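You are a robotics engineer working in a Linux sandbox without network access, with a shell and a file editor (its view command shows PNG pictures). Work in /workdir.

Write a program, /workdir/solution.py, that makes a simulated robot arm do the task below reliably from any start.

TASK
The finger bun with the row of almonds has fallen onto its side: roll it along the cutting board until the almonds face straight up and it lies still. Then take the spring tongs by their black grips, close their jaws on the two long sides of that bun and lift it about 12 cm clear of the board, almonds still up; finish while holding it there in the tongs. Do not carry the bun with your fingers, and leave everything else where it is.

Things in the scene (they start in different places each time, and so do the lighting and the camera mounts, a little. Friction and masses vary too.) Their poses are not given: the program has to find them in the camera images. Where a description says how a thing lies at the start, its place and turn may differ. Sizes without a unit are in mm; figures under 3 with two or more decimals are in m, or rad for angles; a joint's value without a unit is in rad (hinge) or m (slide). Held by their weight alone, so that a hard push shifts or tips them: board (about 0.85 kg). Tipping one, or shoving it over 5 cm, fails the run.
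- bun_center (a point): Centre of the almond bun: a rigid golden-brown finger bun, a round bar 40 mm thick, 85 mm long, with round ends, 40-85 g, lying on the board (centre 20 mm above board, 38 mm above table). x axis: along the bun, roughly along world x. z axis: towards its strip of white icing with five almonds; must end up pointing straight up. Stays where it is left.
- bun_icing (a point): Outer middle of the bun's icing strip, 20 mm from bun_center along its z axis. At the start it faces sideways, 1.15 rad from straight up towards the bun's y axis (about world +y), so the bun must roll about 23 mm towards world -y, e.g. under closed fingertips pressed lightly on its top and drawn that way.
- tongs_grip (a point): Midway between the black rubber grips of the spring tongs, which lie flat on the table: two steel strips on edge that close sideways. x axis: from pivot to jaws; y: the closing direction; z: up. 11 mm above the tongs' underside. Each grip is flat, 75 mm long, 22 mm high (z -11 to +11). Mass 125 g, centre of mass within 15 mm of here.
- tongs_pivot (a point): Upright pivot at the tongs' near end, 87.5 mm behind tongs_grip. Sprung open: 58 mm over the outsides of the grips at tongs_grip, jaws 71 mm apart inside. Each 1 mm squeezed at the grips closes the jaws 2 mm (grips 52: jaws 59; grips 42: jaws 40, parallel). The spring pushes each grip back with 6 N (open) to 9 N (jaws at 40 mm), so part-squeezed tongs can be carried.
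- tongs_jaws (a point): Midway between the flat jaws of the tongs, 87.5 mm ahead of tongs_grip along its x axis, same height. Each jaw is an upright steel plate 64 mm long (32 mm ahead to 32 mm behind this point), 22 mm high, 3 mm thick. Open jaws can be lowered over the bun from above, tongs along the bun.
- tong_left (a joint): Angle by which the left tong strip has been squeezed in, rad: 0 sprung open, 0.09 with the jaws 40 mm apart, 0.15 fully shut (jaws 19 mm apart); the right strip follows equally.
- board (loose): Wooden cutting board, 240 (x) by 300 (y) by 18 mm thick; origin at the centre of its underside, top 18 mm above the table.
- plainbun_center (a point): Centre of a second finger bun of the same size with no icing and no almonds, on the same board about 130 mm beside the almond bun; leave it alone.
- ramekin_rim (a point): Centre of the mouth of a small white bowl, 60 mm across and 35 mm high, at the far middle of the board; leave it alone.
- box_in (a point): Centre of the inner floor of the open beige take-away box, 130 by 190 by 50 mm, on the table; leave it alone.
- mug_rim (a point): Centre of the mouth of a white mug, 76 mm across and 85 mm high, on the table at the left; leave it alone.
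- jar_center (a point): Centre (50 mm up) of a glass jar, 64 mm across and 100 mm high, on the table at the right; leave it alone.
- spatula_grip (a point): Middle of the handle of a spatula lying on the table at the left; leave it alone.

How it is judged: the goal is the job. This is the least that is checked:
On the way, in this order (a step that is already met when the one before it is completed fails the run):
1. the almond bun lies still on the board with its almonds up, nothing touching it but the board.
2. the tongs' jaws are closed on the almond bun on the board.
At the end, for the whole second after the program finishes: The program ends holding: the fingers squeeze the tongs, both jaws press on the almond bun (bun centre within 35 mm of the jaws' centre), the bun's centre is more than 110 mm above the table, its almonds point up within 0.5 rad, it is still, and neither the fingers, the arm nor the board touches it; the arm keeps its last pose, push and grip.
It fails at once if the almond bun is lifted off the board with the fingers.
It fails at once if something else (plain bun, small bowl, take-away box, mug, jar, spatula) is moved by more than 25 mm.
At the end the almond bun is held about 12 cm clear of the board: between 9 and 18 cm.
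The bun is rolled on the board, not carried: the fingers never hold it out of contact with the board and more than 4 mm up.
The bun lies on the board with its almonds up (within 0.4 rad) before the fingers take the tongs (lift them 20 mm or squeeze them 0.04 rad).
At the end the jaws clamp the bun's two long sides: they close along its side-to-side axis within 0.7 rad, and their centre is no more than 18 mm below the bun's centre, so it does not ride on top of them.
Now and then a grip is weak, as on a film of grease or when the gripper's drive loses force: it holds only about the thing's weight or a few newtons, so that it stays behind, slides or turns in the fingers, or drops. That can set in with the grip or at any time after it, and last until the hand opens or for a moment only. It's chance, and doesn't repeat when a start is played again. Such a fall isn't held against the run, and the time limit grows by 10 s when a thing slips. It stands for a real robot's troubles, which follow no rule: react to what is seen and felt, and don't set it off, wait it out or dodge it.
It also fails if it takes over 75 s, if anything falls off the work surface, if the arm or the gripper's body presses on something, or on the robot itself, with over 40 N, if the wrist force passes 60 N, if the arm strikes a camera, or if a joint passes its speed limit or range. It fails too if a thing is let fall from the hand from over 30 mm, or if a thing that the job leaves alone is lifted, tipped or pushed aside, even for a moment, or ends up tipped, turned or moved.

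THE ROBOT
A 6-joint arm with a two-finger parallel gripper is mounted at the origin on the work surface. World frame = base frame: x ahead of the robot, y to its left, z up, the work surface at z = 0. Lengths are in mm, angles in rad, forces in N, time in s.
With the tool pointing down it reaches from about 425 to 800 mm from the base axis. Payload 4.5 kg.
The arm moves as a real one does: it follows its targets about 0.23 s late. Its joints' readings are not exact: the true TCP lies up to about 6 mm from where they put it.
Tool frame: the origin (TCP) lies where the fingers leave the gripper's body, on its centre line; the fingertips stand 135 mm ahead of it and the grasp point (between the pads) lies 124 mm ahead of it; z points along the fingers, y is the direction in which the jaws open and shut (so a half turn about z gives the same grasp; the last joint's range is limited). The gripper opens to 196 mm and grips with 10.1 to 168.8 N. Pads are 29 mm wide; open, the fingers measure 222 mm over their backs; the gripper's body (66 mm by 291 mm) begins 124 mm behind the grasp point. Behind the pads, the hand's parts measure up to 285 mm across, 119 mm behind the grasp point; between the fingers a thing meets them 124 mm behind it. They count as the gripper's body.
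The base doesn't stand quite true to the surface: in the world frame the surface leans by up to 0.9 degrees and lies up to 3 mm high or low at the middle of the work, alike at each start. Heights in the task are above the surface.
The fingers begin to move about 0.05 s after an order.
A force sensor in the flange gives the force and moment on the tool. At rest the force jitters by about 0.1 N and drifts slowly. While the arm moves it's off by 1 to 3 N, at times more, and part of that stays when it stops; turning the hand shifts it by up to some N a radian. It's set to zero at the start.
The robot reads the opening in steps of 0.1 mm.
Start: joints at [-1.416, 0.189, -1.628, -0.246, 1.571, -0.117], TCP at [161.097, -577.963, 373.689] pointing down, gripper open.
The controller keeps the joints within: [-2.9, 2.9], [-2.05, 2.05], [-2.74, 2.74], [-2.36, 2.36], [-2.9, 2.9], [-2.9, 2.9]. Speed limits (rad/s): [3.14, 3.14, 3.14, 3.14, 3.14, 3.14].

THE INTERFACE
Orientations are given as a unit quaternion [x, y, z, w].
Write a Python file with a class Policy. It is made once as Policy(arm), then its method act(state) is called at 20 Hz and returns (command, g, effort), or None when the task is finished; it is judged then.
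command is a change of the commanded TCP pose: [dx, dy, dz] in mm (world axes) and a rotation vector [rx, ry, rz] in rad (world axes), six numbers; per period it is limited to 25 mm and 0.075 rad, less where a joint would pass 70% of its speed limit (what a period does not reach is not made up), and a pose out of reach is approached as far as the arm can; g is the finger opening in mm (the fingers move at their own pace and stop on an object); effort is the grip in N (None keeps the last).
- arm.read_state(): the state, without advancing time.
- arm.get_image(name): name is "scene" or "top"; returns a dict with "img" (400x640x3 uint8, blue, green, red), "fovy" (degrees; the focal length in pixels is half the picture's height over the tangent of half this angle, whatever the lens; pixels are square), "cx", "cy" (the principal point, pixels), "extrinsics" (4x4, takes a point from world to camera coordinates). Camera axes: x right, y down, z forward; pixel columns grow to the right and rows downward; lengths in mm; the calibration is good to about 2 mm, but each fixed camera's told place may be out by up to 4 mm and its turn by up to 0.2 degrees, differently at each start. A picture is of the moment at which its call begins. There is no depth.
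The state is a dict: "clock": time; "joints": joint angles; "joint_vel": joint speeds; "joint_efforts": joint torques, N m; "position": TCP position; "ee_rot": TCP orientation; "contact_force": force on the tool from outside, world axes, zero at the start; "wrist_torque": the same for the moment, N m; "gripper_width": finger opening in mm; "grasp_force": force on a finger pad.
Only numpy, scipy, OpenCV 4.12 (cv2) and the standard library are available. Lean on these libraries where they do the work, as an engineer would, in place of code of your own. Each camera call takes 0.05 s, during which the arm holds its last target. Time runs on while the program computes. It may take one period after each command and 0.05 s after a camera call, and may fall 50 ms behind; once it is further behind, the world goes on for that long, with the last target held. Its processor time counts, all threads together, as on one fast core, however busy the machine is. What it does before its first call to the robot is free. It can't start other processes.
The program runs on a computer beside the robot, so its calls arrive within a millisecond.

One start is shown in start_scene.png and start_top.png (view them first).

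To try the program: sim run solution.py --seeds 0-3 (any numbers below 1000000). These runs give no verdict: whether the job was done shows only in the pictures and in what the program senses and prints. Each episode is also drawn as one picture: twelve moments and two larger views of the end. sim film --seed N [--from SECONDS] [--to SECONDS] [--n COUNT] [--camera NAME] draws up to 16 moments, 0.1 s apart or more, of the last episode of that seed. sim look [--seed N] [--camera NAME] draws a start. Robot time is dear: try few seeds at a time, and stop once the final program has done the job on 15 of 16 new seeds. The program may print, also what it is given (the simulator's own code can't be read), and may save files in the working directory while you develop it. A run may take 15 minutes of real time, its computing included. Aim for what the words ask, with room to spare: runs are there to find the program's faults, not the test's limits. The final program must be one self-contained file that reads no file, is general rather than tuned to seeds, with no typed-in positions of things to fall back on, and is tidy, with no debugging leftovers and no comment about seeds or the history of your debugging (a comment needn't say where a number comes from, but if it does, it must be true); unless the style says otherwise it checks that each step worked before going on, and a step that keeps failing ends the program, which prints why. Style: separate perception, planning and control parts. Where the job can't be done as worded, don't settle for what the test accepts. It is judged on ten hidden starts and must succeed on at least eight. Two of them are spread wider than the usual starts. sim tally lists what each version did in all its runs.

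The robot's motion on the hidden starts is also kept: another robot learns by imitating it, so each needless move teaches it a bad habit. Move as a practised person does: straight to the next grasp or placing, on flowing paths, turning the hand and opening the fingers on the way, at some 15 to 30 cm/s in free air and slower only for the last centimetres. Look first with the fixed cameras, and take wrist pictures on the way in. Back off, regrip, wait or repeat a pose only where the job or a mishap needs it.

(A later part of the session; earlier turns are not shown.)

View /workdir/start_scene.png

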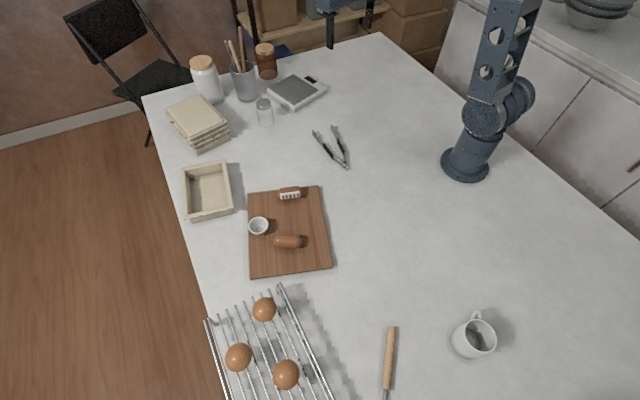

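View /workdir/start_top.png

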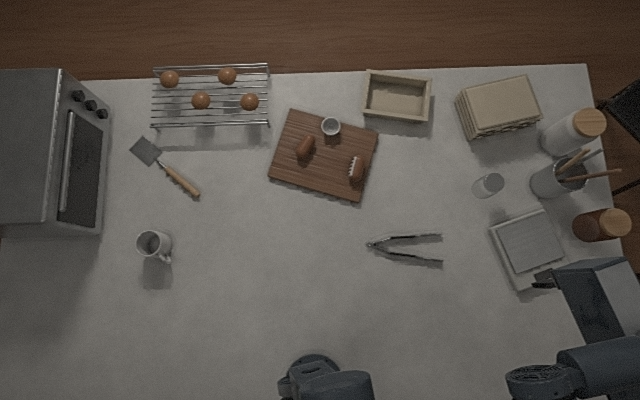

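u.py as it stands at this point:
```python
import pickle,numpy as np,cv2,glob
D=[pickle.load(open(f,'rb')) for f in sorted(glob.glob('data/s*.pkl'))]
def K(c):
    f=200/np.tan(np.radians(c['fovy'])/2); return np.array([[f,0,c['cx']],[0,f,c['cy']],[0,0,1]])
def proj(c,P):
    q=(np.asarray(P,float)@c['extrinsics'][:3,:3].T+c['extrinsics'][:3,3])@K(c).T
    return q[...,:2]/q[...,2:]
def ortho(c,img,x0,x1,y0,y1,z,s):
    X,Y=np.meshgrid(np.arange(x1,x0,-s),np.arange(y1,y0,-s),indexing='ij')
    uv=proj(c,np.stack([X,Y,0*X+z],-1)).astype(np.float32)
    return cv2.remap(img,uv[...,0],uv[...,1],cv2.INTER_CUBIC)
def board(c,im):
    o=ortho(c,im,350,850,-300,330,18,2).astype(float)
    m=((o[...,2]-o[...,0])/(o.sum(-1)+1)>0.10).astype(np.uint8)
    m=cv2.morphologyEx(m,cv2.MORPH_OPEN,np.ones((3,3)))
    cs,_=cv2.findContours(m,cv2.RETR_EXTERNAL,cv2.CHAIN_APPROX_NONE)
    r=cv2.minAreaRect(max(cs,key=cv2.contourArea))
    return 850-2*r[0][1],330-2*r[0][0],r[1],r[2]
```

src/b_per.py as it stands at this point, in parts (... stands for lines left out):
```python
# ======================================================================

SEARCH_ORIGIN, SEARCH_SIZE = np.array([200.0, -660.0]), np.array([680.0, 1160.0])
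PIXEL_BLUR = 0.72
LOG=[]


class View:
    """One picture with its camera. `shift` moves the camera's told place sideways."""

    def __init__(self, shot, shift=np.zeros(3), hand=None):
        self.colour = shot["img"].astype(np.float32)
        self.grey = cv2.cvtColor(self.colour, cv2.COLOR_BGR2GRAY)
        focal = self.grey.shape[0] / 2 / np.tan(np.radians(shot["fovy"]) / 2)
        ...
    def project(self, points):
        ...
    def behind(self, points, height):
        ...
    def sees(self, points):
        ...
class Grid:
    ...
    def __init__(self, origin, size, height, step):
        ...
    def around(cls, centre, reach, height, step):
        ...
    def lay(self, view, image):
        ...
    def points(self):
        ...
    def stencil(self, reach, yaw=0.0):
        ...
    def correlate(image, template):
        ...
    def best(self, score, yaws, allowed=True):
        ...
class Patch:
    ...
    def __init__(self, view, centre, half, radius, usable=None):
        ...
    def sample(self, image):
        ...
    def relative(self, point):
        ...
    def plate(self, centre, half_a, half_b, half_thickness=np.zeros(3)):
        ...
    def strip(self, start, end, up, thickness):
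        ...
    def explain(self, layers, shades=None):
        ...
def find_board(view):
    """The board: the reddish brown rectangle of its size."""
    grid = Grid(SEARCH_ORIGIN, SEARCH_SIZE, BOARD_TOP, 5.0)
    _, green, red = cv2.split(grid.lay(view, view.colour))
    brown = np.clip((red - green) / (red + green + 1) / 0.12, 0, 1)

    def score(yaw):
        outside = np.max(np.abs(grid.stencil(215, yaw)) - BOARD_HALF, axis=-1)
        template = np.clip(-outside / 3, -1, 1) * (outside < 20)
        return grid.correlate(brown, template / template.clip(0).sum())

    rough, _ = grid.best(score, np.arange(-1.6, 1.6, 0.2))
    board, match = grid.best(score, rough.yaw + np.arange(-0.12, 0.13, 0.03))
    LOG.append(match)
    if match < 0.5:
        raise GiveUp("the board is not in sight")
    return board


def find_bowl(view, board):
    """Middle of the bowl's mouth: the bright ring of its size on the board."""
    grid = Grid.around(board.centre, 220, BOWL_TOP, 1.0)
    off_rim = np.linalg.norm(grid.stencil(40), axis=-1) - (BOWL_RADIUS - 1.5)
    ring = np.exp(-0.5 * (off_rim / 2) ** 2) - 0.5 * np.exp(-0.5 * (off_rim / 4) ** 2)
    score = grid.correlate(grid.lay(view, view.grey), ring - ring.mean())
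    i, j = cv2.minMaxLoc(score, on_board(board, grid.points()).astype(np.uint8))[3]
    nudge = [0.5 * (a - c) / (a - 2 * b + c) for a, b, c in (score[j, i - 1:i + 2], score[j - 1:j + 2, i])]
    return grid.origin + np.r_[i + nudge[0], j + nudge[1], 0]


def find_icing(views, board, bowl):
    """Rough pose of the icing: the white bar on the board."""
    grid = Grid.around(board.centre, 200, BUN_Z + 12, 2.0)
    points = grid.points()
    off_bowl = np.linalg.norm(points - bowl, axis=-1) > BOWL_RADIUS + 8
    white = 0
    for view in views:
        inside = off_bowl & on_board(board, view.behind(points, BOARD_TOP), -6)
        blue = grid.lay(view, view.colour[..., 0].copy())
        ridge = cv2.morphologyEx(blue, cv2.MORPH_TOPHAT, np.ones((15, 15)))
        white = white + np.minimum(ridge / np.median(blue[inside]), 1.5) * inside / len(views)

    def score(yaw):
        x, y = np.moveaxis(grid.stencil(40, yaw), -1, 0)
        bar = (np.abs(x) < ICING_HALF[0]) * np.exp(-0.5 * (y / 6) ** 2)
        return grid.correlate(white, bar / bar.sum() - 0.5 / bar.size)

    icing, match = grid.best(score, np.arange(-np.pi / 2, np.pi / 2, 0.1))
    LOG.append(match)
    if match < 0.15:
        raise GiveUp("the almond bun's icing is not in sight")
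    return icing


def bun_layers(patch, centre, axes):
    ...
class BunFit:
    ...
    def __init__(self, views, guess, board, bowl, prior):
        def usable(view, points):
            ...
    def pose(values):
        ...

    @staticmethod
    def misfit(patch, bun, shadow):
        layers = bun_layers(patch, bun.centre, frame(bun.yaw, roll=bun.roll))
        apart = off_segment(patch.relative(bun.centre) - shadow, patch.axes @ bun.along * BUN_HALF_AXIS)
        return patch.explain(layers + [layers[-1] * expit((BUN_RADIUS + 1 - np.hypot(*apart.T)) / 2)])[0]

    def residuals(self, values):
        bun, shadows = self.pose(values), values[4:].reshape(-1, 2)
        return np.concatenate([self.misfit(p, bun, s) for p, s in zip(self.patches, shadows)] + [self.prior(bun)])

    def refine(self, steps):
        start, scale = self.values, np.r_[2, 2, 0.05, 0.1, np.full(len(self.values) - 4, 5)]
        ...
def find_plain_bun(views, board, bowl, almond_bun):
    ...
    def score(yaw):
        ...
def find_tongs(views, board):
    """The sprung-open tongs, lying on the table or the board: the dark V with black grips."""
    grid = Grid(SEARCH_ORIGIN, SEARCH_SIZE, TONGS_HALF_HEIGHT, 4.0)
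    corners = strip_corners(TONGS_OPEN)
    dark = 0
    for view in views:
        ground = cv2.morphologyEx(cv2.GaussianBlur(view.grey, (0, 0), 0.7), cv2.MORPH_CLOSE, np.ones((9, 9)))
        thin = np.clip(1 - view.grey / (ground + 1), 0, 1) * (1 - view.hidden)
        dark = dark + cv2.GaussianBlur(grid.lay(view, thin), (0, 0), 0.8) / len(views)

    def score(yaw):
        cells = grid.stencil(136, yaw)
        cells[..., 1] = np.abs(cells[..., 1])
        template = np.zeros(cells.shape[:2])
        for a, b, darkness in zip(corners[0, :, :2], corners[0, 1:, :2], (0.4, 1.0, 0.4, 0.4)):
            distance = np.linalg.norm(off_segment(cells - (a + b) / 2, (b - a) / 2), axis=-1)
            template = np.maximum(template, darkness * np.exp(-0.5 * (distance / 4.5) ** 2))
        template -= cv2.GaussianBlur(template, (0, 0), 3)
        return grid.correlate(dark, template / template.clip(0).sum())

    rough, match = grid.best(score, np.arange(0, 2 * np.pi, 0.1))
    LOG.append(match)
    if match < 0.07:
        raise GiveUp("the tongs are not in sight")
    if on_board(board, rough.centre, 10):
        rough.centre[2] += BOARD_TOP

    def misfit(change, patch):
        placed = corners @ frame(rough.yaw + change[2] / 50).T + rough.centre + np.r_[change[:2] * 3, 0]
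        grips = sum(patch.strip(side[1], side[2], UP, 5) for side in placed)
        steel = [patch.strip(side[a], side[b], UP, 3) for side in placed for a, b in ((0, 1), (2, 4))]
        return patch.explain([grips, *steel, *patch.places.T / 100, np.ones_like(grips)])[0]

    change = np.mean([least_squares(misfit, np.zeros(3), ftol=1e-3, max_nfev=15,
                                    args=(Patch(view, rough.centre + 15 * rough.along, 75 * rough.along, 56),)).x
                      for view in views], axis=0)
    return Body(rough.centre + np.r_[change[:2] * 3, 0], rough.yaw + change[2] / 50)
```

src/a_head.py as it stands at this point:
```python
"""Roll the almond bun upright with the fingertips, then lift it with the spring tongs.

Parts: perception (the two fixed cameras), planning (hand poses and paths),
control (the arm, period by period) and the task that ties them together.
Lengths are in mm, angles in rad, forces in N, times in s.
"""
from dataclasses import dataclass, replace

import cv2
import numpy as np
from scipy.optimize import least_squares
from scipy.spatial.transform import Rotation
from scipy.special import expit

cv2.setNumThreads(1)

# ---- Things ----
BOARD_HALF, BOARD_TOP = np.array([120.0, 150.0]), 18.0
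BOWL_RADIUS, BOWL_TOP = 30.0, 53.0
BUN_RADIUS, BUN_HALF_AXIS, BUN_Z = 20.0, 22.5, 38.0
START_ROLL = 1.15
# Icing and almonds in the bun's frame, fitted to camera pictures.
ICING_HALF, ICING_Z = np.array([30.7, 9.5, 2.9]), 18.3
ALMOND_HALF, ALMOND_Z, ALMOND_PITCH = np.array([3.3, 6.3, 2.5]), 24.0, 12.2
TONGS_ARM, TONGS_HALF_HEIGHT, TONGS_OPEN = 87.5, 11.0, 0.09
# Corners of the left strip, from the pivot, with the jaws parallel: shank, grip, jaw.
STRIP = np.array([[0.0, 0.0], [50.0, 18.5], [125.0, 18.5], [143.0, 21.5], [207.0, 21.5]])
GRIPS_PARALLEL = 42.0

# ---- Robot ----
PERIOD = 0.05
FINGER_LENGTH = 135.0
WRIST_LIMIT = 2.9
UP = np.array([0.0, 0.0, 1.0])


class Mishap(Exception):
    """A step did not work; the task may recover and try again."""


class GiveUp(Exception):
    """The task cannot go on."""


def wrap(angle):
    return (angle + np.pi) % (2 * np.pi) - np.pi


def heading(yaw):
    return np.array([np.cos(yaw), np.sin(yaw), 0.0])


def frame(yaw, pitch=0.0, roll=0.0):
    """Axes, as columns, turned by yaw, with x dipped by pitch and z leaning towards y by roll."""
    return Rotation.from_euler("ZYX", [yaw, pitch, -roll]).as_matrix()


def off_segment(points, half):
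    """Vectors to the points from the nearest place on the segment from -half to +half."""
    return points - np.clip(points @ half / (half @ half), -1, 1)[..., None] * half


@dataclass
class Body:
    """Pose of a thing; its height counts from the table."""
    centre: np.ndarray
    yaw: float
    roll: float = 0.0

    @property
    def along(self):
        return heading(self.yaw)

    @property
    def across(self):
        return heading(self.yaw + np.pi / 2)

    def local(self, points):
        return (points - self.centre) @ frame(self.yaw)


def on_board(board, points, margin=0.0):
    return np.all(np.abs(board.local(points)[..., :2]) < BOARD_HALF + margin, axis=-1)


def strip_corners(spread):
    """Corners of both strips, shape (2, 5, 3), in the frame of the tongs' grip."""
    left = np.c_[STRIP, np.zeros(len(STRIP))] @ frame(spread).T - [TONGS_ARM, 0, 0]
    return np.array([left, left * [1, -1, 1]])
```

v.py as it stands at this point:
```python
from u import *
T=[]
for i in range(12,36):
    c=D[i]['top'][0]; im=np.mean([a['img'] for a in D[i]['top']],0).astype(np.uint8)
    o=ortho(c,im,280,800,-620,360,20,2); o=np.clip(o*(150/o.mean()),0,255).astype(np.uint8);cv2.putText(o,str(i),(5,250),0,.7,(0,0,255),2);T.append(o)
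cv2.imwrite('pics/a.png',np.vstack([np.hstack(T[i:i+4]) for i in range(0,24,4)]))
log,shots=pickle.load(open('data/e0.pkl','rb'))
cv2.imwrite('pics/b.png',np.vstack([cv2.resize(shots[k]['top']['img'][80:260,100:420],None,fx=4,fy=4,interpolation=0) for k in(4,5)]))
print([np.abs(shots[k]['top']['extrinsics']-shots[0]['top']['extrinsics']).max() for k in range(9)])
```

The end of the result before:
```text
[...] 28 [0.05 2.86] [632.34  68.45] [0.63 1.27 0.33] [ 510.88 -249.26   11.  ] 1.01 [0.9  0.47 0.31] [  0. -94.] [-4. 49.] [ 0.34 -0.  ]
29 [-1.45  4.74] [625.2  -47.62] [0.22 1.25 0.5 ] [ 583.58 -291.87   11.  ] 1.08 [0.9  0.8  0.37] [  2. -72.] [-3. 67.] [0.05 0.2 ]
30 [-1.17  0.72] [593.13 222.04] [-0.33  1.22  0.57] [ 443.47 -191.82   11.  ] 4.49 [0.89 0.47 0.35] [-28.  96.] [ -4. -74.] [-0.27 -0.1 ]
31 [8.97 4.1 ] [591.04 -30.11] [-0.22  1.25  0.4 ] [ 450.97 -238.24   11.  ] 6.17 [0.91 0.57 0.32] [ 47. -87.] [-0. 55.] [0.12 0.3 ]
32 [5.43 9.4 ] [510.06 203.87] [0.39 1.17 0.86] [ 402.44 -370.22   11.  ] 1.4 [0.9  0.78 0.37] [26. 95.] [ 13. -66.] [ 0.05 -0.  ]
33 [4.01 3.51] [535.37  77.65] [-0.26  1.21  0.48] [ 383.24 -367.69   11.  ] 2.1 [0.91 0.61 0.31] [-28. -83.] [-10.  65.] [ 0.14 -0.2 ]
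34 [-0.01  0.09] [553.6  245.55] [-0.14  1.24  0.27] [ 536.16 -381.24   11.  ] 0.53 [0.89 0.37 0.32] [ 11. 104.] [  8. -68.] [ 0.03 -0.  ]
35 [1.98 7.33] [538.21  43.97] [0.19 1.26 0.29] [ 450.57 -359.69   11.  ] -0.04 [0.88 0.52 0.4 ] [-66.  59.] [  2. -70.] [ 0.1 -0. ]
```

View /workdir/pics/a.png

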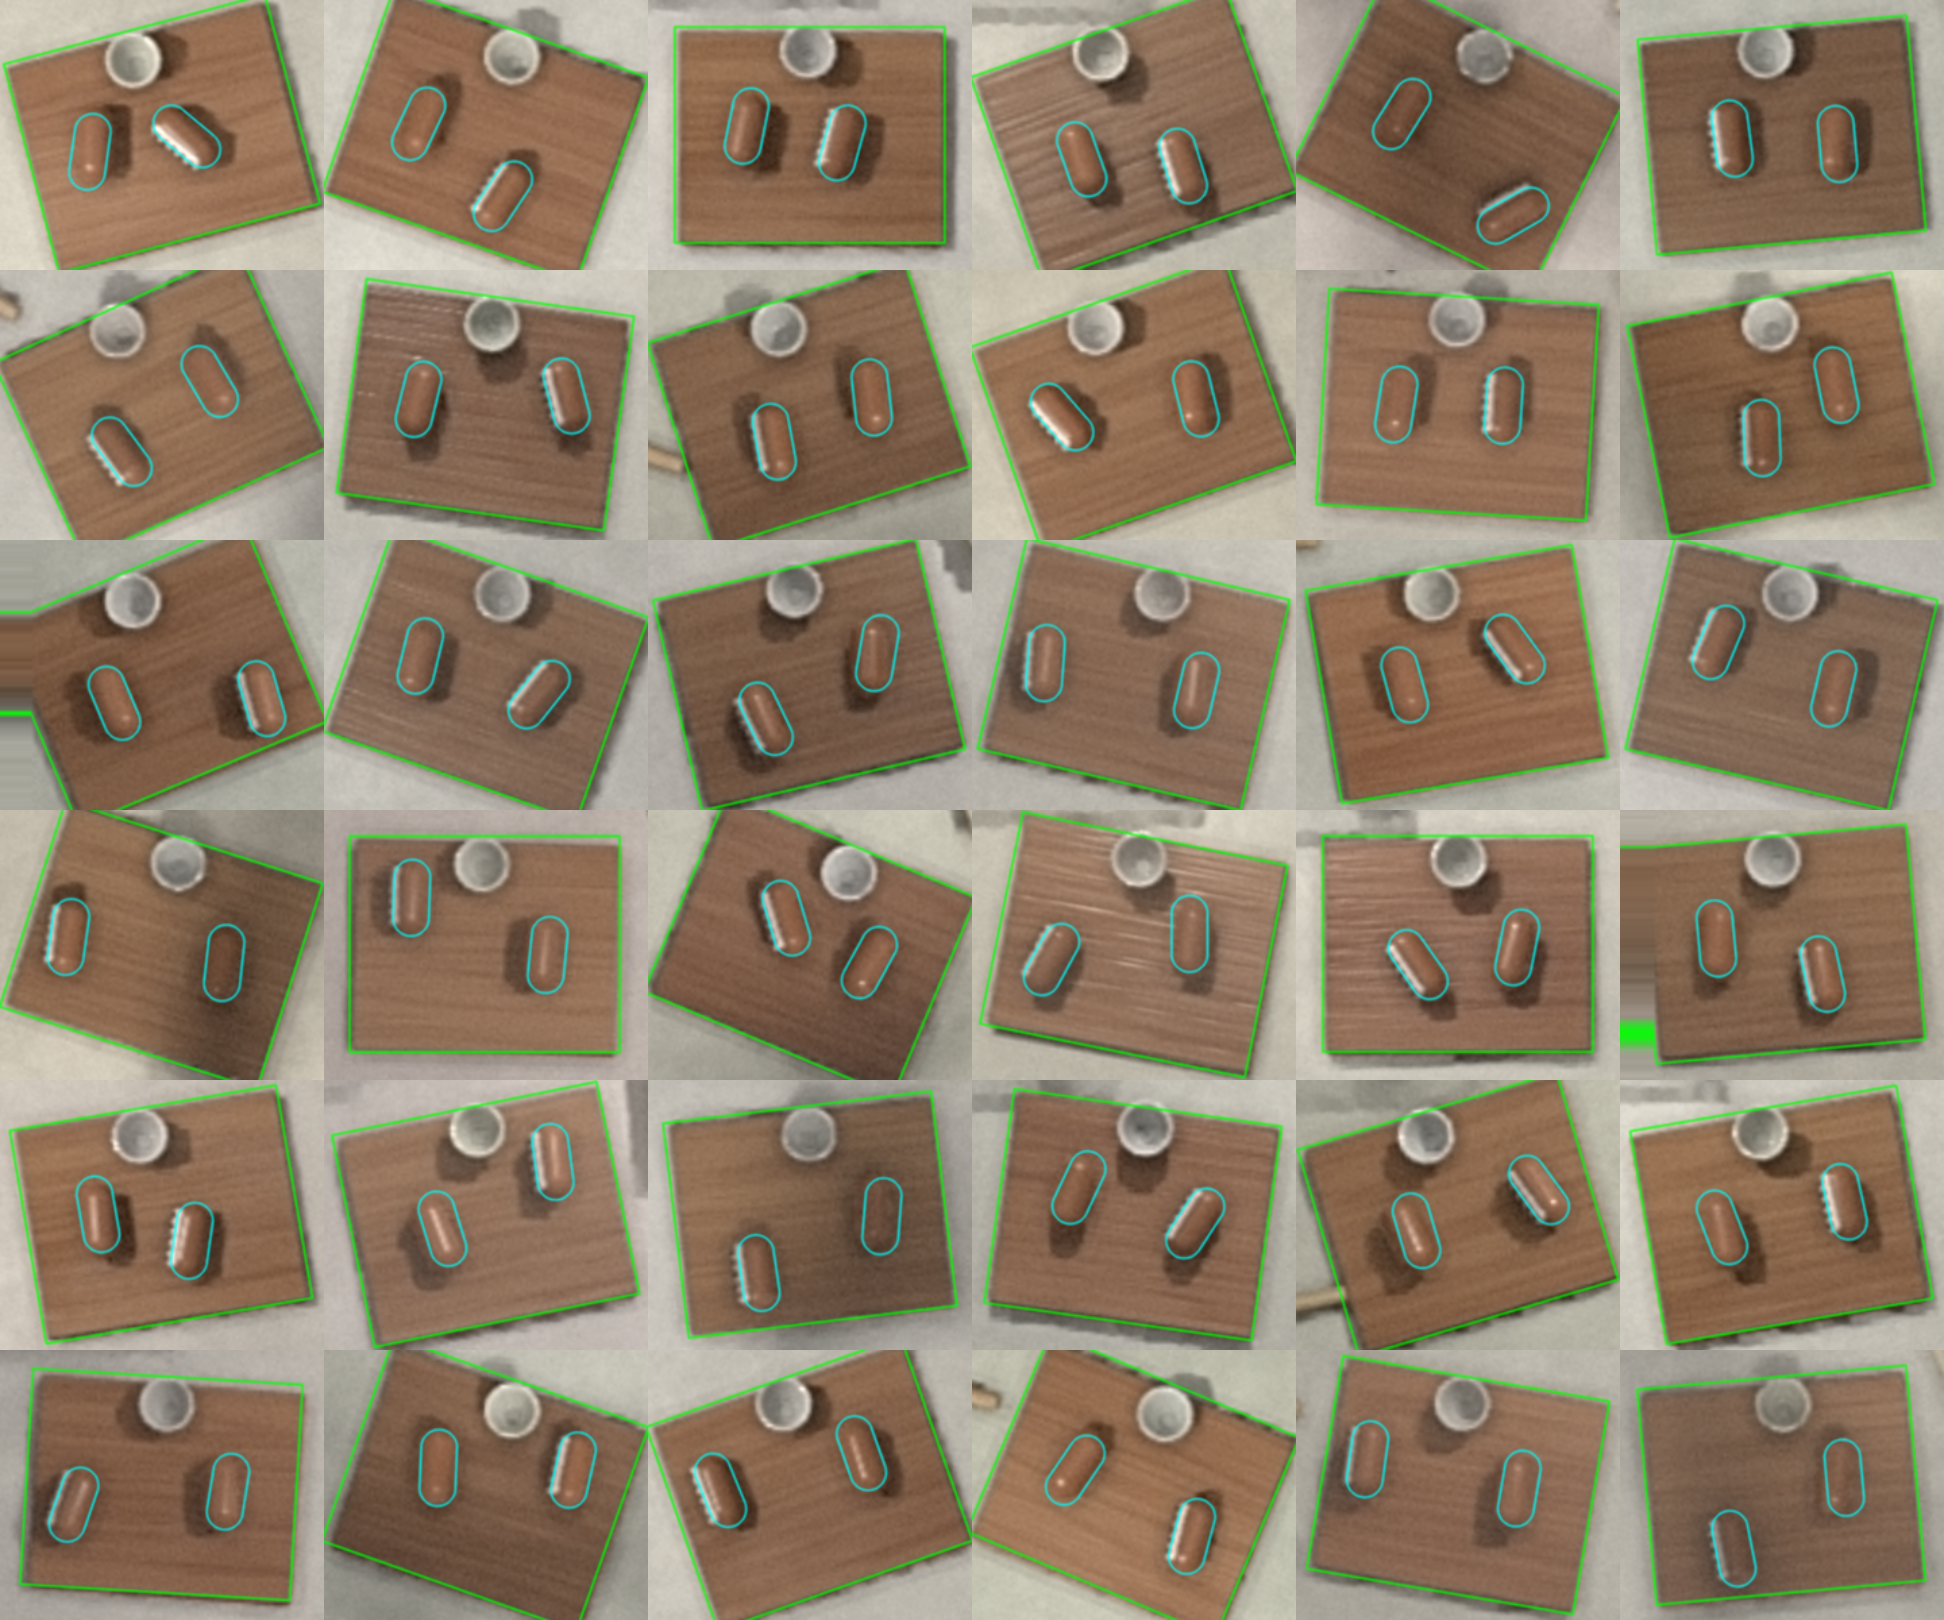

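```bash
cd /workdir; python3 - <<'E'
s=open('src/b_per.py').read()
a=s.index('def find_bowl');b=s.index('def find_icing')
s=s[:a]+'''def rim_score(grid, view, radius):
    """How much each place of the grid looks like the middle of a bright rim."""
    off_rim = np.linalg.norm(grid.stencil(radius + 12), axis=-1) - (radius - 1.5)
    ring = np.exp(-0.5 * (off_rim / 2) ** 2) - 0.5 * np.exp(-0.5 * (off_rim / 4) ** 2)
    return grid.correlate(grid.lay(view, view.grey), ring - ring.mean())


def find_bowl(view, board):
    """Middle of the bowl's mouth, to a fraction of a pixel."""
    grid = Grid.around(board.centre, 200, BOWL_TOP, 1.0)
    score = rim_score(grid, view, BOWL_RADIUS)
    i, j = cv2.minMaxLoc(score, on_board(board, grid.points()).astype(np.uint8))[3]
    nudge = [0.5 * (a - c) / (a - 2 * b + c) for a, b, c in (score[j, i - 1:i + 2], score[j - 1:j + 2, i])]
    return grid.origin + np.r_[i + nudge[0], j + nudge[1], 0]


def find_mug(views, board):
    """Middle of the mug's mouth, left of the board's middle, where both pictures show its rim."""
    grid = Grid([SEARCH_ORIGIN[0], board.centre[1]], (500, 600), MUG_TOP, 2.0)
    scores = [cv2.dilate(rim_score(grid, view, MUG_RADIUS), np.ones((3, 3))) for view in views]
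    return grid.best(lambda _: np.min(scores, axis=0), [0.0], ~on_board(board, grid.points()))[0].centre


'''+s[b:]
s+='''
def jaw_offset(view, empty_view, grip, axes, spread):
    return 0.0


def bun_droop(view, grip, axes, bun, bun_axes):
    return 0.0


class Eyes:
    """Takes the pictures and keeps what is known of the scene."""

    CAMERAS = ("top", "scene")

    def __init__(self, arm):
        """Find the things that stay put, and make the cameras agree on where the bowl is."""
        self.arm = arm
        shots = [arm.get_image(name) for name in self.CAMERAS]
        told = [View(shot) for shot in shots]
        self.board = find_board(told[0])
        bowls = [find_bowl(view, self.board) for view in told]
        self.bowl = np.mean(bowls, axis=0)
        if np.linalg.norm(bowls[0] - bowls[1]) > 25:
            raise GiveUp("the two cameras disagree on where the bowl is")
        self.shifts = {name: self.bowl - bowl for name, bowl in zip(self.CAMERAS, bowls)}
        self.board.centre += self.shifts["top"]
        views = [View(shot, self.shifts[name]) for name, shot in zip(self.CAMERAS, shots)]
        self.locate(views, [START_ROLL], lambda bun: [8 * (bun.roll - START_ROLL)])
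        self.plain_bun = find_plain_bun(views, self.board, self.bowl, self.bun)
        self.mug = find_mug(views, self.board)

    def view(self, name):
        state = self.arm.read_state()
        return View(self.arm.get_image(name), self.shifts[name], hand_boxes(state))

    def locate(self, views, rolls, prior):
        """Find the tongs and the almond bun afresh, trying each of the rolls."""
        icing, fits = find_icing(views, self.board, self.bowl), []
        for roll in rolls:
            centre = np.r_[(icing.centre - 0.9 * BUN_RADIUS * np.sin(roll) * icing.across)[:2], BUN_Z]
            fits.append(BunFit(views, Body(centre, icing.yaw, roll), self.board, self.bowl, prior))
            fits[-1].refine(8)
        guess = BunFit.pose(min(fits, key=lambda fit: fit.cost).values)
        self.bun = BunFit(views, guess, self.board, self.bowl, prior).refine(5)
        self.tongs = find_tongs(views, self.board)
        self.empty_view = views[-1]

    def look_again(self):
        self.locate([self.view(name) for name in self.CAMERAS], np.linspace(-1.5, 1.5, 7), lambda bun: [])

    def follow_roll(self):
        """Find the bun after a roll. A generator that does one period's worth of work at a time."""
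        before = self.bun

        def rolled(roll):
            return replace(before, centre=before.centre + before.across * BUN_RADIUS * (roll - before.roll), roll=roll)

        def rolls_without_sliding(bun):
            return [0.4 * (bun.centre - rolled(bun.roll).centre) @ before.across]

        self.empty_view = self.view("scene")
        yield
        top, expected = self.view("top"), rolled(0.0)
        outline = expected.centre + np.array(list(product((-45, 0, 45), (-30, 30), (0,)))) @ frame(before.yaw).T
        views = [top, self.empty_view] if top.sees(outline) == 1 else [self.empty_view]
        yield
        fit = BunFit(views, expected, self.board, self.bowl, rolls_without_sliding)
        guess = max(map(rolled, np.linspace(-0.5, 1.2, 18) * np.sign(before.roll)), key=fit.whiteness)
        yield
        fit = BunFit(views, guess, self.board, self.bowl, rolls_without_sliding)
        for _ in range(4):
            yield
            fit.refine(1)
        self.bun = BunFit.pose(fit.values)

    def obstacles(self):
        """Things near the almond bun, each as (middle, half axis, radius, top)."""
        point = heading(0.0) * 1e-3
        return [(self.plain_bun.centre, self.plain_bun.along * BUN_HALF_AXIS, BUN_RADIUS, BUN_Z + BUN_RADIUS),
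                (self.bowl, point, BOWL_RADIUS, BOWL_TOP),
                (self.mug, point, MUG_RADIUS + MUG_HANDLE, MUG_TOP)]

'''
s=s.replace('''    def residuals(self, values):''','''    def whiteness(self, bun):
        """How much brighter than their surroundings the pictures are where this pose puts the icing."""
        tops = [bun_layers(patch, bun.centre, frame(bun.yaw, roll=bun.roll))[0] for patch in self.patches]
        return sum(top @ (patch.shades - 1) / np.sqrt(top @ top + 1) for top, patch in zip(tops, self.patches))

    def residuals(self, values):''')
s=s.replace('''class View:''','''def hand_boxes(state):
    """Corners of boxes that enclose the fingers, the gripper's body and the wrist."""
    fingers = state["gripper_width"] / 2 + 25
    boxes = [((-20, 20), (-fingers, fingers), (0, FINGER_LENGTH + 3)),
             ((-39, 39), (-152, 152), (-110, 8)),
             ((-50, 50), (-50, 50), (-240, 0))]
    turn = Rotation.from_quat(state["ee_rot"])
    return [state["position"] + turn.apply(list(product(*box))) for box in boxes]


class View:''')
s=s.replace("    LOG.append(match)\n","").replace("\nLOG=[]","").replace("match < 0.15","match < 0.25").replace("match < 0.07","match < 0.15")
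open('src/b_per.py','w').write(s)
s=open('src/a_head.py').read()
s=s.replace("replace\n","replace\nfrom itertools import product\n",1).replace("BUN_RADIUS, BUN_HALF","MUG_RADIUS, MUG_HANDLE, MUG_TOP = 38.0, 25.0, 85.0\nBUN_RADIUS, BUN_HALF",1)
open('src/a_head.py','w').write(s)
E
cat > src/c_plan.py <<'E'

# ======================================================================
# Planning
# ======================================================================
# A hand pose is [x, y, z, yaw, tilt x, tilt y]: the point between the fingertips, the heading
# of the tool's x axis (not wrapped), and a rotation vector that tips the hand from upright.

TRAVEL_SPEED, TURN_RATE, BLEND_TIME = 270.0, 1.3, 0.45
SHOULDER_OFFSET = 70.0
NEAREST_REACH, WRIST_HEIGHT = 425.0, 290.0
TIP_GAP = 4.0
GRIP_ABOVE_TIP = TONGS_HALF_HEIGHT - TIP_GAP
CARRY_WIDTH = 55.0
WANTED_CLEARANCE = 12.0


def hand_pose(tip, yaw, tilt=np.zeros(3)):
    return np.r_[tip, yaw, tilt[:2]]


def hand_rotation(pose):
    return Rotation.from_rotvec([*pose[4:], 0]) * Rotation.from_euler("ZX", [pose[3], np.pi])


def at_height(pose, z):
    return np.r_[pose[:2], z, pose[3:]]


def spread_at(width):
    """Angle of each strip from parallel when the pads, which bear with their front edges, are at this width."""
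    return (width - GRIPS_PARALLEL) / (2 * (TONGS_ARM + 14.5))


def leg_time(start, end, speed=TRAVEL_SPEED):
    step = end - start
    return max(np.linalg.norm(step[:3]) / speed, np.linalg.norm(step[3:]) / TURN_RATE, 1e-3)


def smooth_path(start, legs):
    """One pose per period along straight legs (end pose, speed), with corners, start and stop rounded."""
    poses = np.array([start] + [pose for pose, _ in legs])
    times = np.cumsum([0] + [leg_time(a, b, speed) for a, (b, speed) in zip(poses, legs)])
    window = np.hanning(round(BLEND_TIME / PERIOD) + 2)[1:-1]
    ticks = np.arange(2 - len(window), np.ceil(times[-1] / PERIOD) + len(window)) * PERIOD
    return np.transpose([np.convolve(np.interp(ticks, times, axis), window / window.sum(), "valid")
                         for axis in poses.T])


def wrist_angle(pose):
    """The last joint's angle at this pose."""
    return np.arctan2(pose[1], pose[0]) - np.arcsin(SHOULDER_OFFSET / np.hypot(*pose[:2])) - pose[3]


def turned(pose, angle):
    return pose + [0, 0, 0, angle, 0, 0]


def choose_turns(start, stops):
    """Add half turns to the stops so that the hand turns least and the last joint stays in range.

    The hand keeps hold of the tongs between the last two stops, so those differ by whole turns only.
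    """
    def cost(poses):
        excess = sum(max(abs(wrist_angle(pose)) - (WRIST_LIMIT - 0.25), 0) for pose in poses)
        return 100 * excess + sum(leg_time(a, b) + abs(b[3] - a[3]) for a, b in zip([start] + poses, poses))

    halves = [h for h in product(range(-3, 4), repeat=len(stops)) if (h[-1] - h[-2]) % 2 == 0]
    return min(([turned(pose, np.pi * k) for pose, k in zip(stops, h)] for h in halves), key=cost)


def plan_roll(bun):
    """Where the fingertips meet the bun, and their stroke.

    They travel twice as far as the bun, so the contact crosses the width of their tips; it is centred on them.
    """
    travel = -bun.across * BUN_RADIUS * bun.roll
    return hand_pose(bun.centre + UP * BUN_RADIUS - travel / 2, bun.yaw + np.pi / 2), 2 * travel


def plan_pick(tongs):
    return hand_pose(tongs.centre - UP * GRIP_ABOVE_TIP, wrap(tongs.yaw))


def plan_clamp(bun, obstacles):
    """The hand pose that puts the jaws round the bun from the robot's side, and the tongs' axes there.

    The tongs are tipped nose down as far as it takes to clear the neighbours and to stay within reach.
    """
    corners = strip_corners(spread_at(CARRY_WIDTH))
    underside = np.linspace(corners[:, :-1], corners[:, 1:], 6).reshape(-1, 3) - UP * TONGS_HALF_HEIGHT
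    fingers = list(product((-15, 0, 15), (-CARRY_WIDTH / 2 - 12, CARRY_WIDTH / 2 + 12), (-GRIP_ABOVE_TIP,)))
    outline = np.r_[underside, fingers, [[-TONGS_ARM - 20, 0, -TONGS_HALF_HEIGHT]]]

    def candidate(pitch, ahead):
        axes = frame(bun.yaw, pitch)
        jaws = bun.centre + bun.along * ahead + UP * 14 * pitch
        grip = jaws - axes[:, 0] * TONGS_ARM
        points = grip + outline @ axes.T
        clearance = min(
            np.maximum(np.linalg.norm(off_segment((points - middle)[:, :2], half[:2]), axis=1) - radius,
                       points[:, 2] - top).min()
            for middle, half, radius, top in obstacles)
        reach = np.hypot(*(grip + axes[:, 2] * WRIST_HEIGHT)[:2])
        cost = max(WANTED_CLEARANCE - clearance, 0) + 0.3 * max(NEAREST_REACH - reach, 0) + 10 * pitch + abs(ahead) / 5
        return cost, hand_pose(grip - axes[:, 2] * GRIP_ABOVE_TIP, bun.yaw, bun.across * pitch), axes

    options = product(np.arange(0, 0.56, 0.05), (-10, 0, 10))
    return min((candidate(*option) for option in options), key=lambda c: c[0])[1:]

E
cat > src/d_ctl.py <<'E'

# ======================================================================
# Control
# ======================================================================

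GRIP_EFFORT = 30.0
FORCE_LIMIT = 18.0


class Hand:
    """Keeps the commanded pose and the latest readings. Its moves are generators that yield once a period."""

    def __init__(self, state):
        self.state = state
        x_axis = Rotation.from_quat(state["ee_rot"]).apply([1, 0, 0])
        self.pose = hand_pose(self.tip, np.arctan2(x_axis[1], x_axis[0]))
        self.opening = state["gripper_width"]
        self.sent = state["position"], Rotation.from_quat(state["ee_rot"])

    @property
    def tip(self):
        return self.state["position"] + Rotation.from_quat(self.state["ee_rot"]).apply([0, 0, FINGER_LENGTH])

    @property
    def width(self):
        return self.state["gripper_width"]

    @property
    def pad_force(self):
        return self.state["grasp_force"]

    @property
    def force(self):
        return self.state["contact_force"]

    def command(self):
        """The change that takes the arm's target to the commanded pose."""
        rotation = hand_rotation(self.pose)
        position = self.pose[:3] - rotation.apply([0, 0, FINGER_LENGTH])
        change = np.r_[position - self.sent[0], (rotation * self.sent[1].inv()).as_rotvec()]
        self.sent = position, rotation
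        return change, self.opening, GRIP_EFFORT

    def move(self, legs, until=lambda: False):
        """Follow the legs; returns True as soon as `until` holds."""
        unloaded = self.force.copy()
        for pose in smooth_path(self.pose, legs):
            if until():
                return True
            if np.linalg.norm(self.force) > np.linalg.norm(unloaded) + FORCE_LIMIT:
                self.pose[:3] = self.tip + UP * 2
                raise Mishap("the hand ran into something")
            self.pose = pose
            yield
        return False

    def wait(self, until, timeout):
        """Hold the target; returns True as soon as `until` holds."""
        for _ in range(round(timeout / PERIOD)):
            if until():
                return True
            yield
        return until()

    def arrive(self, within):
        if not (yield from self.wait(lambda: np.linalg.norm(self.tip - self.pose[:3]) < within, 1.5)):
            raise Mishap("the hand did not reach its target")

    def squeeze(self, opening, rate):
        while self.opening > opening:
            self.opening = max(min(self.opening, self.width + 5) - rate * PERIOD, opening)
            yield

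    def stroke(self, travel, speed, press):
        """Draw the closed fingertips along, pressing down. Each pad feels half of the press."""
        lowest = self.pose[2] - 5
        path = smooth_path(self.pose, [(self.pose + np.r_[travel, 0, 0, 0], speed)])
        for pose in [*path, *[path[-1]] * 3]:
            correction = np.clip(0.025 * (2 * self.pad_force - press), -0.25, 0.4)
            self.pose = at_height(pose, max(self.pose[2] + correction, lowest))
            yield

E
cat > src/e_task.py <<'E'

# ======================================================================
# Task
# ======================================================================

TRAVEL_HEIGHT, CARRY_HEIGHT, HOVER, LIFT = 100.0, 125.0, 44.0, 120.0
RISE_SPEED, DESCENT_SPEED, TOUCH_SPEED, ROLL_SPEED = 200.0, 130.0, 14.0, 45.0
HEIGHT_DOUBT = 12.0
ROLL_PRESS, ROLL_TOLERANCE = 6.0, 0.22
PICK_WIDTH = 84.0
MAX_ROLLS, MAX_ATTEMPTS = 3, 4


class Task:
    def __init__(self, arm, hand):
        self.hand, self.eyes = hand, Eyes(arm)
        self.lookout = hand.pose.copy()
        self.table_z = 0.0
        self.pick = self.clamp = self.tongs_axes = None

    def run(self):
        for attempt in range(1, MAX_ATTEMPTS + 1):
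            try:
                yield from self.roll_and_reach_tongs()
                yield from self.take_tongs()
                yield from self.clamp_bun()
                yield from self.lift_bun()
                return
            except Mishap as mishap:
                print(f"attempt {attempt}: {mishap}")
                if attempt == MAX_ATTEMPTS:
                    raise GiveUp(f"still failing after {attempt} attempts") from mishap
            yield from self.start_over()

    def raised(self, pose):
        """The pose in the arm's own heights."""
        return at_height(pose, pose[2] + self.table_z)

    def over_to(self, goal, height):
        """Legs that rise to the height, if below it, and cross to above the goal."""
        here, z = self.hand.pose, height + self.table_z
        rise = [(at_height(here, z), RISE_SPEED)] if here[2] < z else []
        return rise + [(at_height(goal, z), TRAVEL_SPEED)]

    def stops(self):
        """The hand poses at the tongs and at the bun, once it is upright."""
        bun = self.eyes.bun
        upright = replace(bun, centre=bun.centre + plan_roll(bun)[1] / 2) if abs(bun.roll) > ROLL_TOLERANCE else bun
        return [plan_pick(self.eyes.tongs), plan_clamp(upright, self.eyes.obstacles())[0]]

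    def roll_and_reach_tongs(self):
        """Roll the bun until it is seen to be upright, ending with the open fingers round the grips."""
        for rolls in range(MAX_ROLLS + 1):
            stops, check = self.stops(), iter(())
            if abs(self.eyes.bun.roll) > ROLL_TOLERANCE:
                if rolls == MAX_ROLLS:
                    break
                touch, travel = plan_roll(self.eyes.bun)
                touch, *stops = choose_turns(self.hand.pose, [touch] + stops)
                yield from self.roll_bun(touch, travel)
                check = self.eyes.follow_roll()
            else:
                stops = choose_turns(self.hand.pose, stops)
            self.pick, self.clamp = map(self.raised, stops)
            yield from self.reach_tongs(check)
            if abs(self.eyes.bun.roll) <= ROLL_TOLERANCE:
                return
            print(f"the almonds still lean by {self.eyes.bun.roll:.2f} rad")
        raise GiveUp("the bun does not stay with its almonds up")

    def roll_bun(self, touch, travel):
        hand, top = self.hand, touch[2] + self.table_z
        legs = self.over_to(touch, TRAVEL_HEIGHT) + [(at_height(touch, top + HEIGHT_DOUBT), DESCENT_SPEED),
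                                                     (at_height(touch, top - HEIGHT_DOUBT), TOUCH_SPEED)]
        hand.opening = 0.0
        if not (yield from hand.move(legs, lambda: hand.tip[2] < top + 2 * HEIGHT_DOUBT and hand.pad_force > 0.3)):
            raise Mishap("the fingertips did not find the bun")
        self.table_z = hand.tip[2] - touch[2]
        hand.pose = at_height(touch, hand.tip[2] - 0.6)
        yield from hand.stroke(travel, ROLL_SPEED, ROLL_PRESS)

    def reach_tongs(self, check):
        """Bring the open fingers round the grips, running the check of the bun on the way."""
        hand, lifted_off = self.hand, self.hand.tip[2] + 12

        def on_the_way():
            if hand.tip[2] > min(lifted_off, TRAVEL_HEIGHT - 10):
                hand.opening = PICK_WIDTH
            if np.linalg.norm((hand.pose - self.pick)[:2]) < 25:
                next(check, None)
            return hand.tip[2] < self.pick[2] + 30 and hand.width > PICK_WIDTH - 3 and hand.pad_force > 1

        legs = self.over_to(self.pick, TRAVEL_HEIGHT) + [(at_height(self.pick, self.pick[2] + 12), DESCENT_SPEED),
                                                         (self.pick, 50.0)]
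        if (yield from hand.move(legs, on_the_way)):
            hand.pose[2] = hand.tip[2] + TIP_GAP
            if hand.tip[2] > self.pick[2] + 8:
                raise Mishap("a finger came down on the tongs")
        yield from check

    def holds_tongs(self):
        return self.hand.pad_force > 2.5 and abs(self.hand.width - CARRY_WIDTH) < 2

    def holds_bun(self):
        return self.hand.pad_force > 0.6 * GRIP_EFFORT and abs(self.hand.width - GRIPS_PARALLEL) < 3

    def take_tongs(self):
        yield from self.hand.arrive(4)
        yield from self.hand.squeeze(CARRY_WIDTH, 90)
        if not (yield from self.hand.wait(self.holds_tongs, 0.8)):
            raise Mishap("the fingers did not get the tongs")

    def clamp_bun(self):
        """Carry the tongs over, line the jaws up with the bun by sight, lower them and close them."""
        hand, eyes = self.hand, self.eyes
        clamp, self.tongs_axes = plan_clamp(eyes.bun, eyes.obstacles())
        self.clamp = self.raised(turned(clamp, np.pi * round((self.clamp[3] - clamp[3]) / np.pi)))
        hover = at_height(self.clamp, self.clamp[2] + HOVER)
        legs = [(at_height(hand.pose, CARRY_HEIGHT + self.table_z), RISE_SPEED),
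                (at_height(hover, hover[2] + 25), TRAVEL_SPEED), (hover, 80.0)]
        if (yield from hand.move(legs, lambda: not self.holds_tongs())):
            raise Mishap("the tongs slipped on the way")
        yield from hand.arrive(6)
        grip = self.grip_point()
        offset = jaw_offset(eyes.view("scene"), eyes.empty_view, grip, self.tongs_axes, spread_at(hand.width))
        self.clamp[:3] -= offset * eyes.bun.across
        if (yield from hand.move([(self.clamp, 90.0)], lambda: not self.holds_tongs())):
            raise Mishap("the tongs slipped over the bun")
        yield from hand.arrive(3)
        yield from hand.squeeze(GRIPS_PARALLEL - 8, 50)
        if not (yield from hand.wait(self.holds_bun, 0.8)):
            raise Mishap("the jaws did not close on the bun")

    def grip_point(self):
        """Where the middle of the grips should be now, in heights above the table."""
        return self.hand.tip + self.tongs_axes[:, 2] * GRIP_ABOVE_TIP - UP * self.table_z

    def lift_bun(self):
        hand, eyes = self.hand, self.eyes
        if (yield from hand.move([(at_height(hand.pose, hand.pose[2] + LIFT), 150.0)], lambda: not self.holds_bun())):
            raise Mishap("the bun slipped from the jaws")
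        yield from hand.arrive(1.5)
        bun_droop(eyes.view("scene"), self.grip_point(), self.tongs_axes, None, None)
        if not self.holds_bun():
            raise Mishap("the bun slipped from the jaws")

    def start_over(self):
        raise GiveUp("todo")
        yield


class Policy:
    def __init__(self, arm):
        self.arm, self.hand, self.steps = arm, None, None

    def act(self, state):
        try:
            if self.hand is None:
                self.hand = Hand(state)
                self.steps = Task(self.arm, self.hand).run()
            self.hand.state = state
            next(self.steps)
        except StopIteration:
            return None
        except (GiveUp, Mishap) as reason:
            print(f"giving up: {reason}")
            return None
        return self.hand.command()
E
cat > src/z_dev.py <<'E'


import pickle, glob, time, traceback
np.set_printoptions(precision=2, suppress=True, linewidth=200)
REC = dict(log=[], shots=[], calls=[])
class Spy:
    def __init__(s, arm): s.arm = arm
    def read_state(s): return s.arm.read_state()
    def get_image(s, n):
        st = s.arm.read_state(); im = s.arm.get_image(n); REC['shots'].append((n, st, im)); return im
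def _spy(name):
    f = globals()[name]
    def g(*a):
        r = f(*a); REC['calls'].append((name, len(REC['shots']) - 1, [x for x in a if not isinstance(x, View)], r)); print(name, r); return r
    globals()[name] = g
_spy('jaw_offset'); _spy('bun_droop')
_ti = Task.__init__
def _init(s, *a):
    _ti(s, *a); REC['task'] = s; e = s.eyes; REC['bun0'] = e.bun; print('bun', e.bun, 'tongs', e.tongs, 'mug', e.mug)
Task.__init__ = _init
_tt = Task.take_tongs
def _take(s):
    print('bun', s.eyes.bun, 'table_z %.1f' % s.table_z, 'pick', s.pick, 'clamp', s.clamp)
    if DEV.get('touch'):
        h = s.hand; p = h.pose.copy()
        yield from h.arrive(1.5); s.eyes.view('top'); s.eyes.view('scene')
        yield from h.move([(at_height(p, p[2] - 14), 6.0)], lambda: h.pad_force > .3)
        print('TABLE', h.tip, 'bun', REC['bun0'].centre, s.table_z); REC['table'] = h.tip
        h.pose = at_height(p, h.tip[2] + TIP_GAP); yield from h.wait(lambda: False, .4)
    yield from _tt(s)
Task.take_tongs = _take
_P = Policy
class Policy(_P):
    def __init__(s, arm): super().__init__(Spy(arm))
    def act(s, st):
        t = time.process_time()
        try: r = super().act(st)
        except Exception: traceback.print_exc(); r = None
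        g, tag = s.steps, []
        while g is not None and getattr(g, 'gi_frame', None): tag.append(g.__name__); g = g.gi_yieldfrom
        REC['log'].append(('/'.join(tag[1:]), s.hand.pose.copy(), s.hand.opening, st, time.process_time() - t))
        if r is None:
            T = REC.pop('task', None)
            if T:
                e = T.eyes; REC.update(shifts=e.shifts, table_z=T.table_z, bowl=e.bowl, **{k: vars(getattr(e, k)) for k in ('bun', 'board', 'tongs', 'plain_bun')}); REC['bun0'] = vars(REC['bun0'])
            REC['calls'] = [(n, i, [vars(x) if isinstance(x, Body) else x for x in a], r) for n, i, a, r in REC['calls']]
            f = 'data/r_%d.pkl' % (time.time() * 1000 % 1e10); pickle.dump(REC, open(f, 'wb'))
            print(f, 'width', st['gripper_width'], 'slow', [(l[0], round(l[4], 3)) for l in REC['log'] if l[4] > .06])
        return r
E
cat > mk.sh <<'E'
cat src/a_head.py src/b_per.py src/c_plan.py src/d_ctl.py src/e_task.py > solution.py
(cat solution.py; echo "DEV=dict($1)"; cat src/z_dev.py) > dev.py
E
sh mk.sh touch=1
cat > t2.py <<'E'
from u import D
from solution import *
import time
np.set_printoptions(precision=2,suppress=True,linewidth=200)
T=[]
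for i,d in enumerate(D):
    class A:
        def get_image(s,n):return d[n][0]
    t=time.time();h=Hand(d['st']);k=Task(A(),h);e=k.eyes;t1=time.time()
    st=choose_turns(h.pose,[plan_roll(e.bun)[0]]+k.stops())
    print(i,e.mug[:2],round(e.bun.roll,2),np.array([wrist_angle(p) for p in st]),np.diff([h.pose[3]]+[p[3] for p in st]),'pitch %.2f r %.0f'%(np.hypot(*st[2][4:]),np.hypot(*st[2][:2])),'%.2f %.2f'%(t1-t,time.time()-t1))
    v=e.empty_view;T.append(cv2.getRectSubPix(d['scene'][0]['img'],(80,80),tuple(v.project(e.mug))))
cv2.imwrite('pics/a.png',np.vstack([np.hstack(T[i:i+12]) for i in(0,12,24)]))
E
export OMP_NUM_THREADS=1 OPENBLAS_NUM_THREADS=1; python3 t2.py
```

View /workdir/pics/a.png

```text
0 [442.   433.58] 1.19 [ 0.79 -0.61  2.18] [ 0.6   0.64 -2.21] pitch 0.00 r 474 0.70 0.01
1 [436.   467.83] 1.22 [ 2.19  0.38 -2.48] [-0.86  1.22  3.49] pitch 0.00 r 453 0.68 0.01
2 [432.   397.25] 1.21 [ 1.92 -0.55  0.35] [-0.54  1.71 -0.14] pitch 0.00 r 527 0.67 0.01
3 [440.   418.11] 1.22 [-1.89 -2.62 -0.44] [ 3.17  0.09 -1.66] pitch 0.00 r 496 0.70 0.01
4 [418.   428.42] 1.23 [-0.74 -0.42 -2.22] [ 1.82 -0.82  2.39] pitch 0.00 r 445 0.65 0.01
5 [464.   426.85] 1.19 [ 1.45 -2.06 -0.22] [-0.14  2.75 -1.18] pitch 0.00 r 473 0.69 0.01
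6 [444.   426.89] 1.13 [ 1.23  1.15 -0.49] [ 0.36 -0.87  2.44] pitch 0.05 r 412 0.72 0.01
7 [398.   441.87] 1.21 [ 1.08 -0.01  2.49] [-0.02  0.57 -2.14] pitch 0.00 r 473 0.70 0.01
8 [378.   429.37] 1.18 [ 1.61  0.74 -0.03] [-0.09 -0.    1.57] pitch 0.00 r 489 0.68 0.01
9 [418.   401.54] 1.19 [1.12 1.36 2.54] [ 0.44 -1.24 -0.33] pitch 0.00 r 494 0.74 0.01
10 [414.   398.51] 1.18 [ 1.53  2.1  -0.12] [-0.34 -1.14  2.71] pitch 0.00 r 535 0.71 0.01
11 [390.   438.84] 1.21 [ 1.63  2.39 -0.02] [-0.24 -1.39  2.96] pitch 0.05 r 418 0.70 0.01
12 [426.   465.43] 1.21 [ 1.37 -1.92 -0.33] [ 0.01  2.64 -1.06] pitch 0.05 r 409 0.71 0.01
13 [456.   417.97] 1.16 [ 2.26 -0.35  0.75] [-0.95  1.77 -0.19] pitch 0.00 r 507 0.67 0.01
14 [376.   375.09] 1.17 [1.1  1.75 2.5 ] [ 0.17 -1.3  -0.28] pitch 0.00 r 427 0.66 0.01
15 [408.  410.4] 1.21 [ 1.81 -0.64  0.21] [-0.35  1.66 -0.09] pitch 0.00 r 521 0.70 0.01
16 [398.   418.24] 1.18 [ 0.94 -0.62  2.34] [ 0.36  0.8  -2.37] pitch 0.00 r 474 0.64 0.01
17 [444.   451.05] 1.18 [-0.91 -1.72  0.71] [ 2.47 -0.18 -1.39] pitch 0.00 r 535 0.67 0.01
18 [376.   441.39] 1.18 [1.9  1.59 0.31] [-0.42 -0.4   1.97] pitch 0.05 r 422 0.71 0.01
19 [464.  428.4] 1.19 [1.72 1.91 0.1 ] [-0.31 -0.96  2.53] pitch 0.55 r 475 0.68 0.01
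20 [468.   397.98] 1.25 [ 1.17 -0.95  2.61] [ 0.02  1.48 -3.05] pitch 0.20 r 495 0.67 0.01
21 [464.   461.21] 1.16 [-0.73 -1.36  0.92] [ 2.37 -0.51 -1.06] pitch 0.00 r 573 0.68 0.01
22 [404.   452.18] 1.19 [ 1.01  0.77 -0.7 ] [ 0.34 -0.67  2.24] pitch 0.45 r 537 0.64 0.01
23 [384.   444.37] 1.19 [ 1.58 -2.01 -0.08] [-0.06  2.78 -1.21] pitch 0.00 r 427 0.71 0.01
24 [466.   474.01] 1.2 [1.84 1.92 0.24] [-0.42 -0.97  2.55] pitch 0.05 r 410 0.67 0.01
25 [418.   462.85] 1.2 [ 1.24 -0.76 -0.44] [-0.14  1.36  0.21] pitch 0.00 r 579 0.69 0.01
26 [420.   441.54] 1.19 [ 1.33 -2.11 -0.4 ] [-0.13  2.7  -1.13] pitch 0.25 r 361 0.64 0.01
27 [476.   395.17] 1.17 [ 2.11 -0.25 -2.58] [-0.85  1.94  2.78] pitch 0.00 r 501 0.69 0.01
28 [406.   410.57] 1.2 [0.95 1.55 2.38] [ 0.36 -1.19 -0.38] pitch 0.00 r 575 0.71 0.01
29 [498.   464.63] 1.21 [1.19 1.49 2.64] [-0.06 -0.7  -0.87] pitch 0.00 r 552 0.67 0.01
30 [414.   428.64] 1.16 [2.16 1.24 0.63] [-0.6   0.11  1.46] pitch 0.00 r 550 0.68 0.01
31 [474.   445.95] 1.19 [ 1.64 -0.51  0.01] [-0.49  1.68 -0.11] pitch 0.00 r 502 0.65 0.01
32 [410.  435.3] 1.16 [ 1.46 -2.27 -0.21] [ 0.12  2.58 -1.01] pitch 0.00 r 463 0.67 0.01
33 [408.   445.25] 1.17 [ 1.87  0.14 -2.86] [-0.53  0.8   3.92] pitch 0.00 r 452 0.68 0.01
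34 [454.   380.95] 1.18 [ 2.03 -1.25  0.47] [-0.41  2.23 -0.66] pitch 0.00 r 520 0.68 0.01
35 [384.   491.33] 1.2 [ 1.35 -0.76 -0.34] [-0.08  1.34  0.23] pitch 0.00 r 457 0.69 0.01
```

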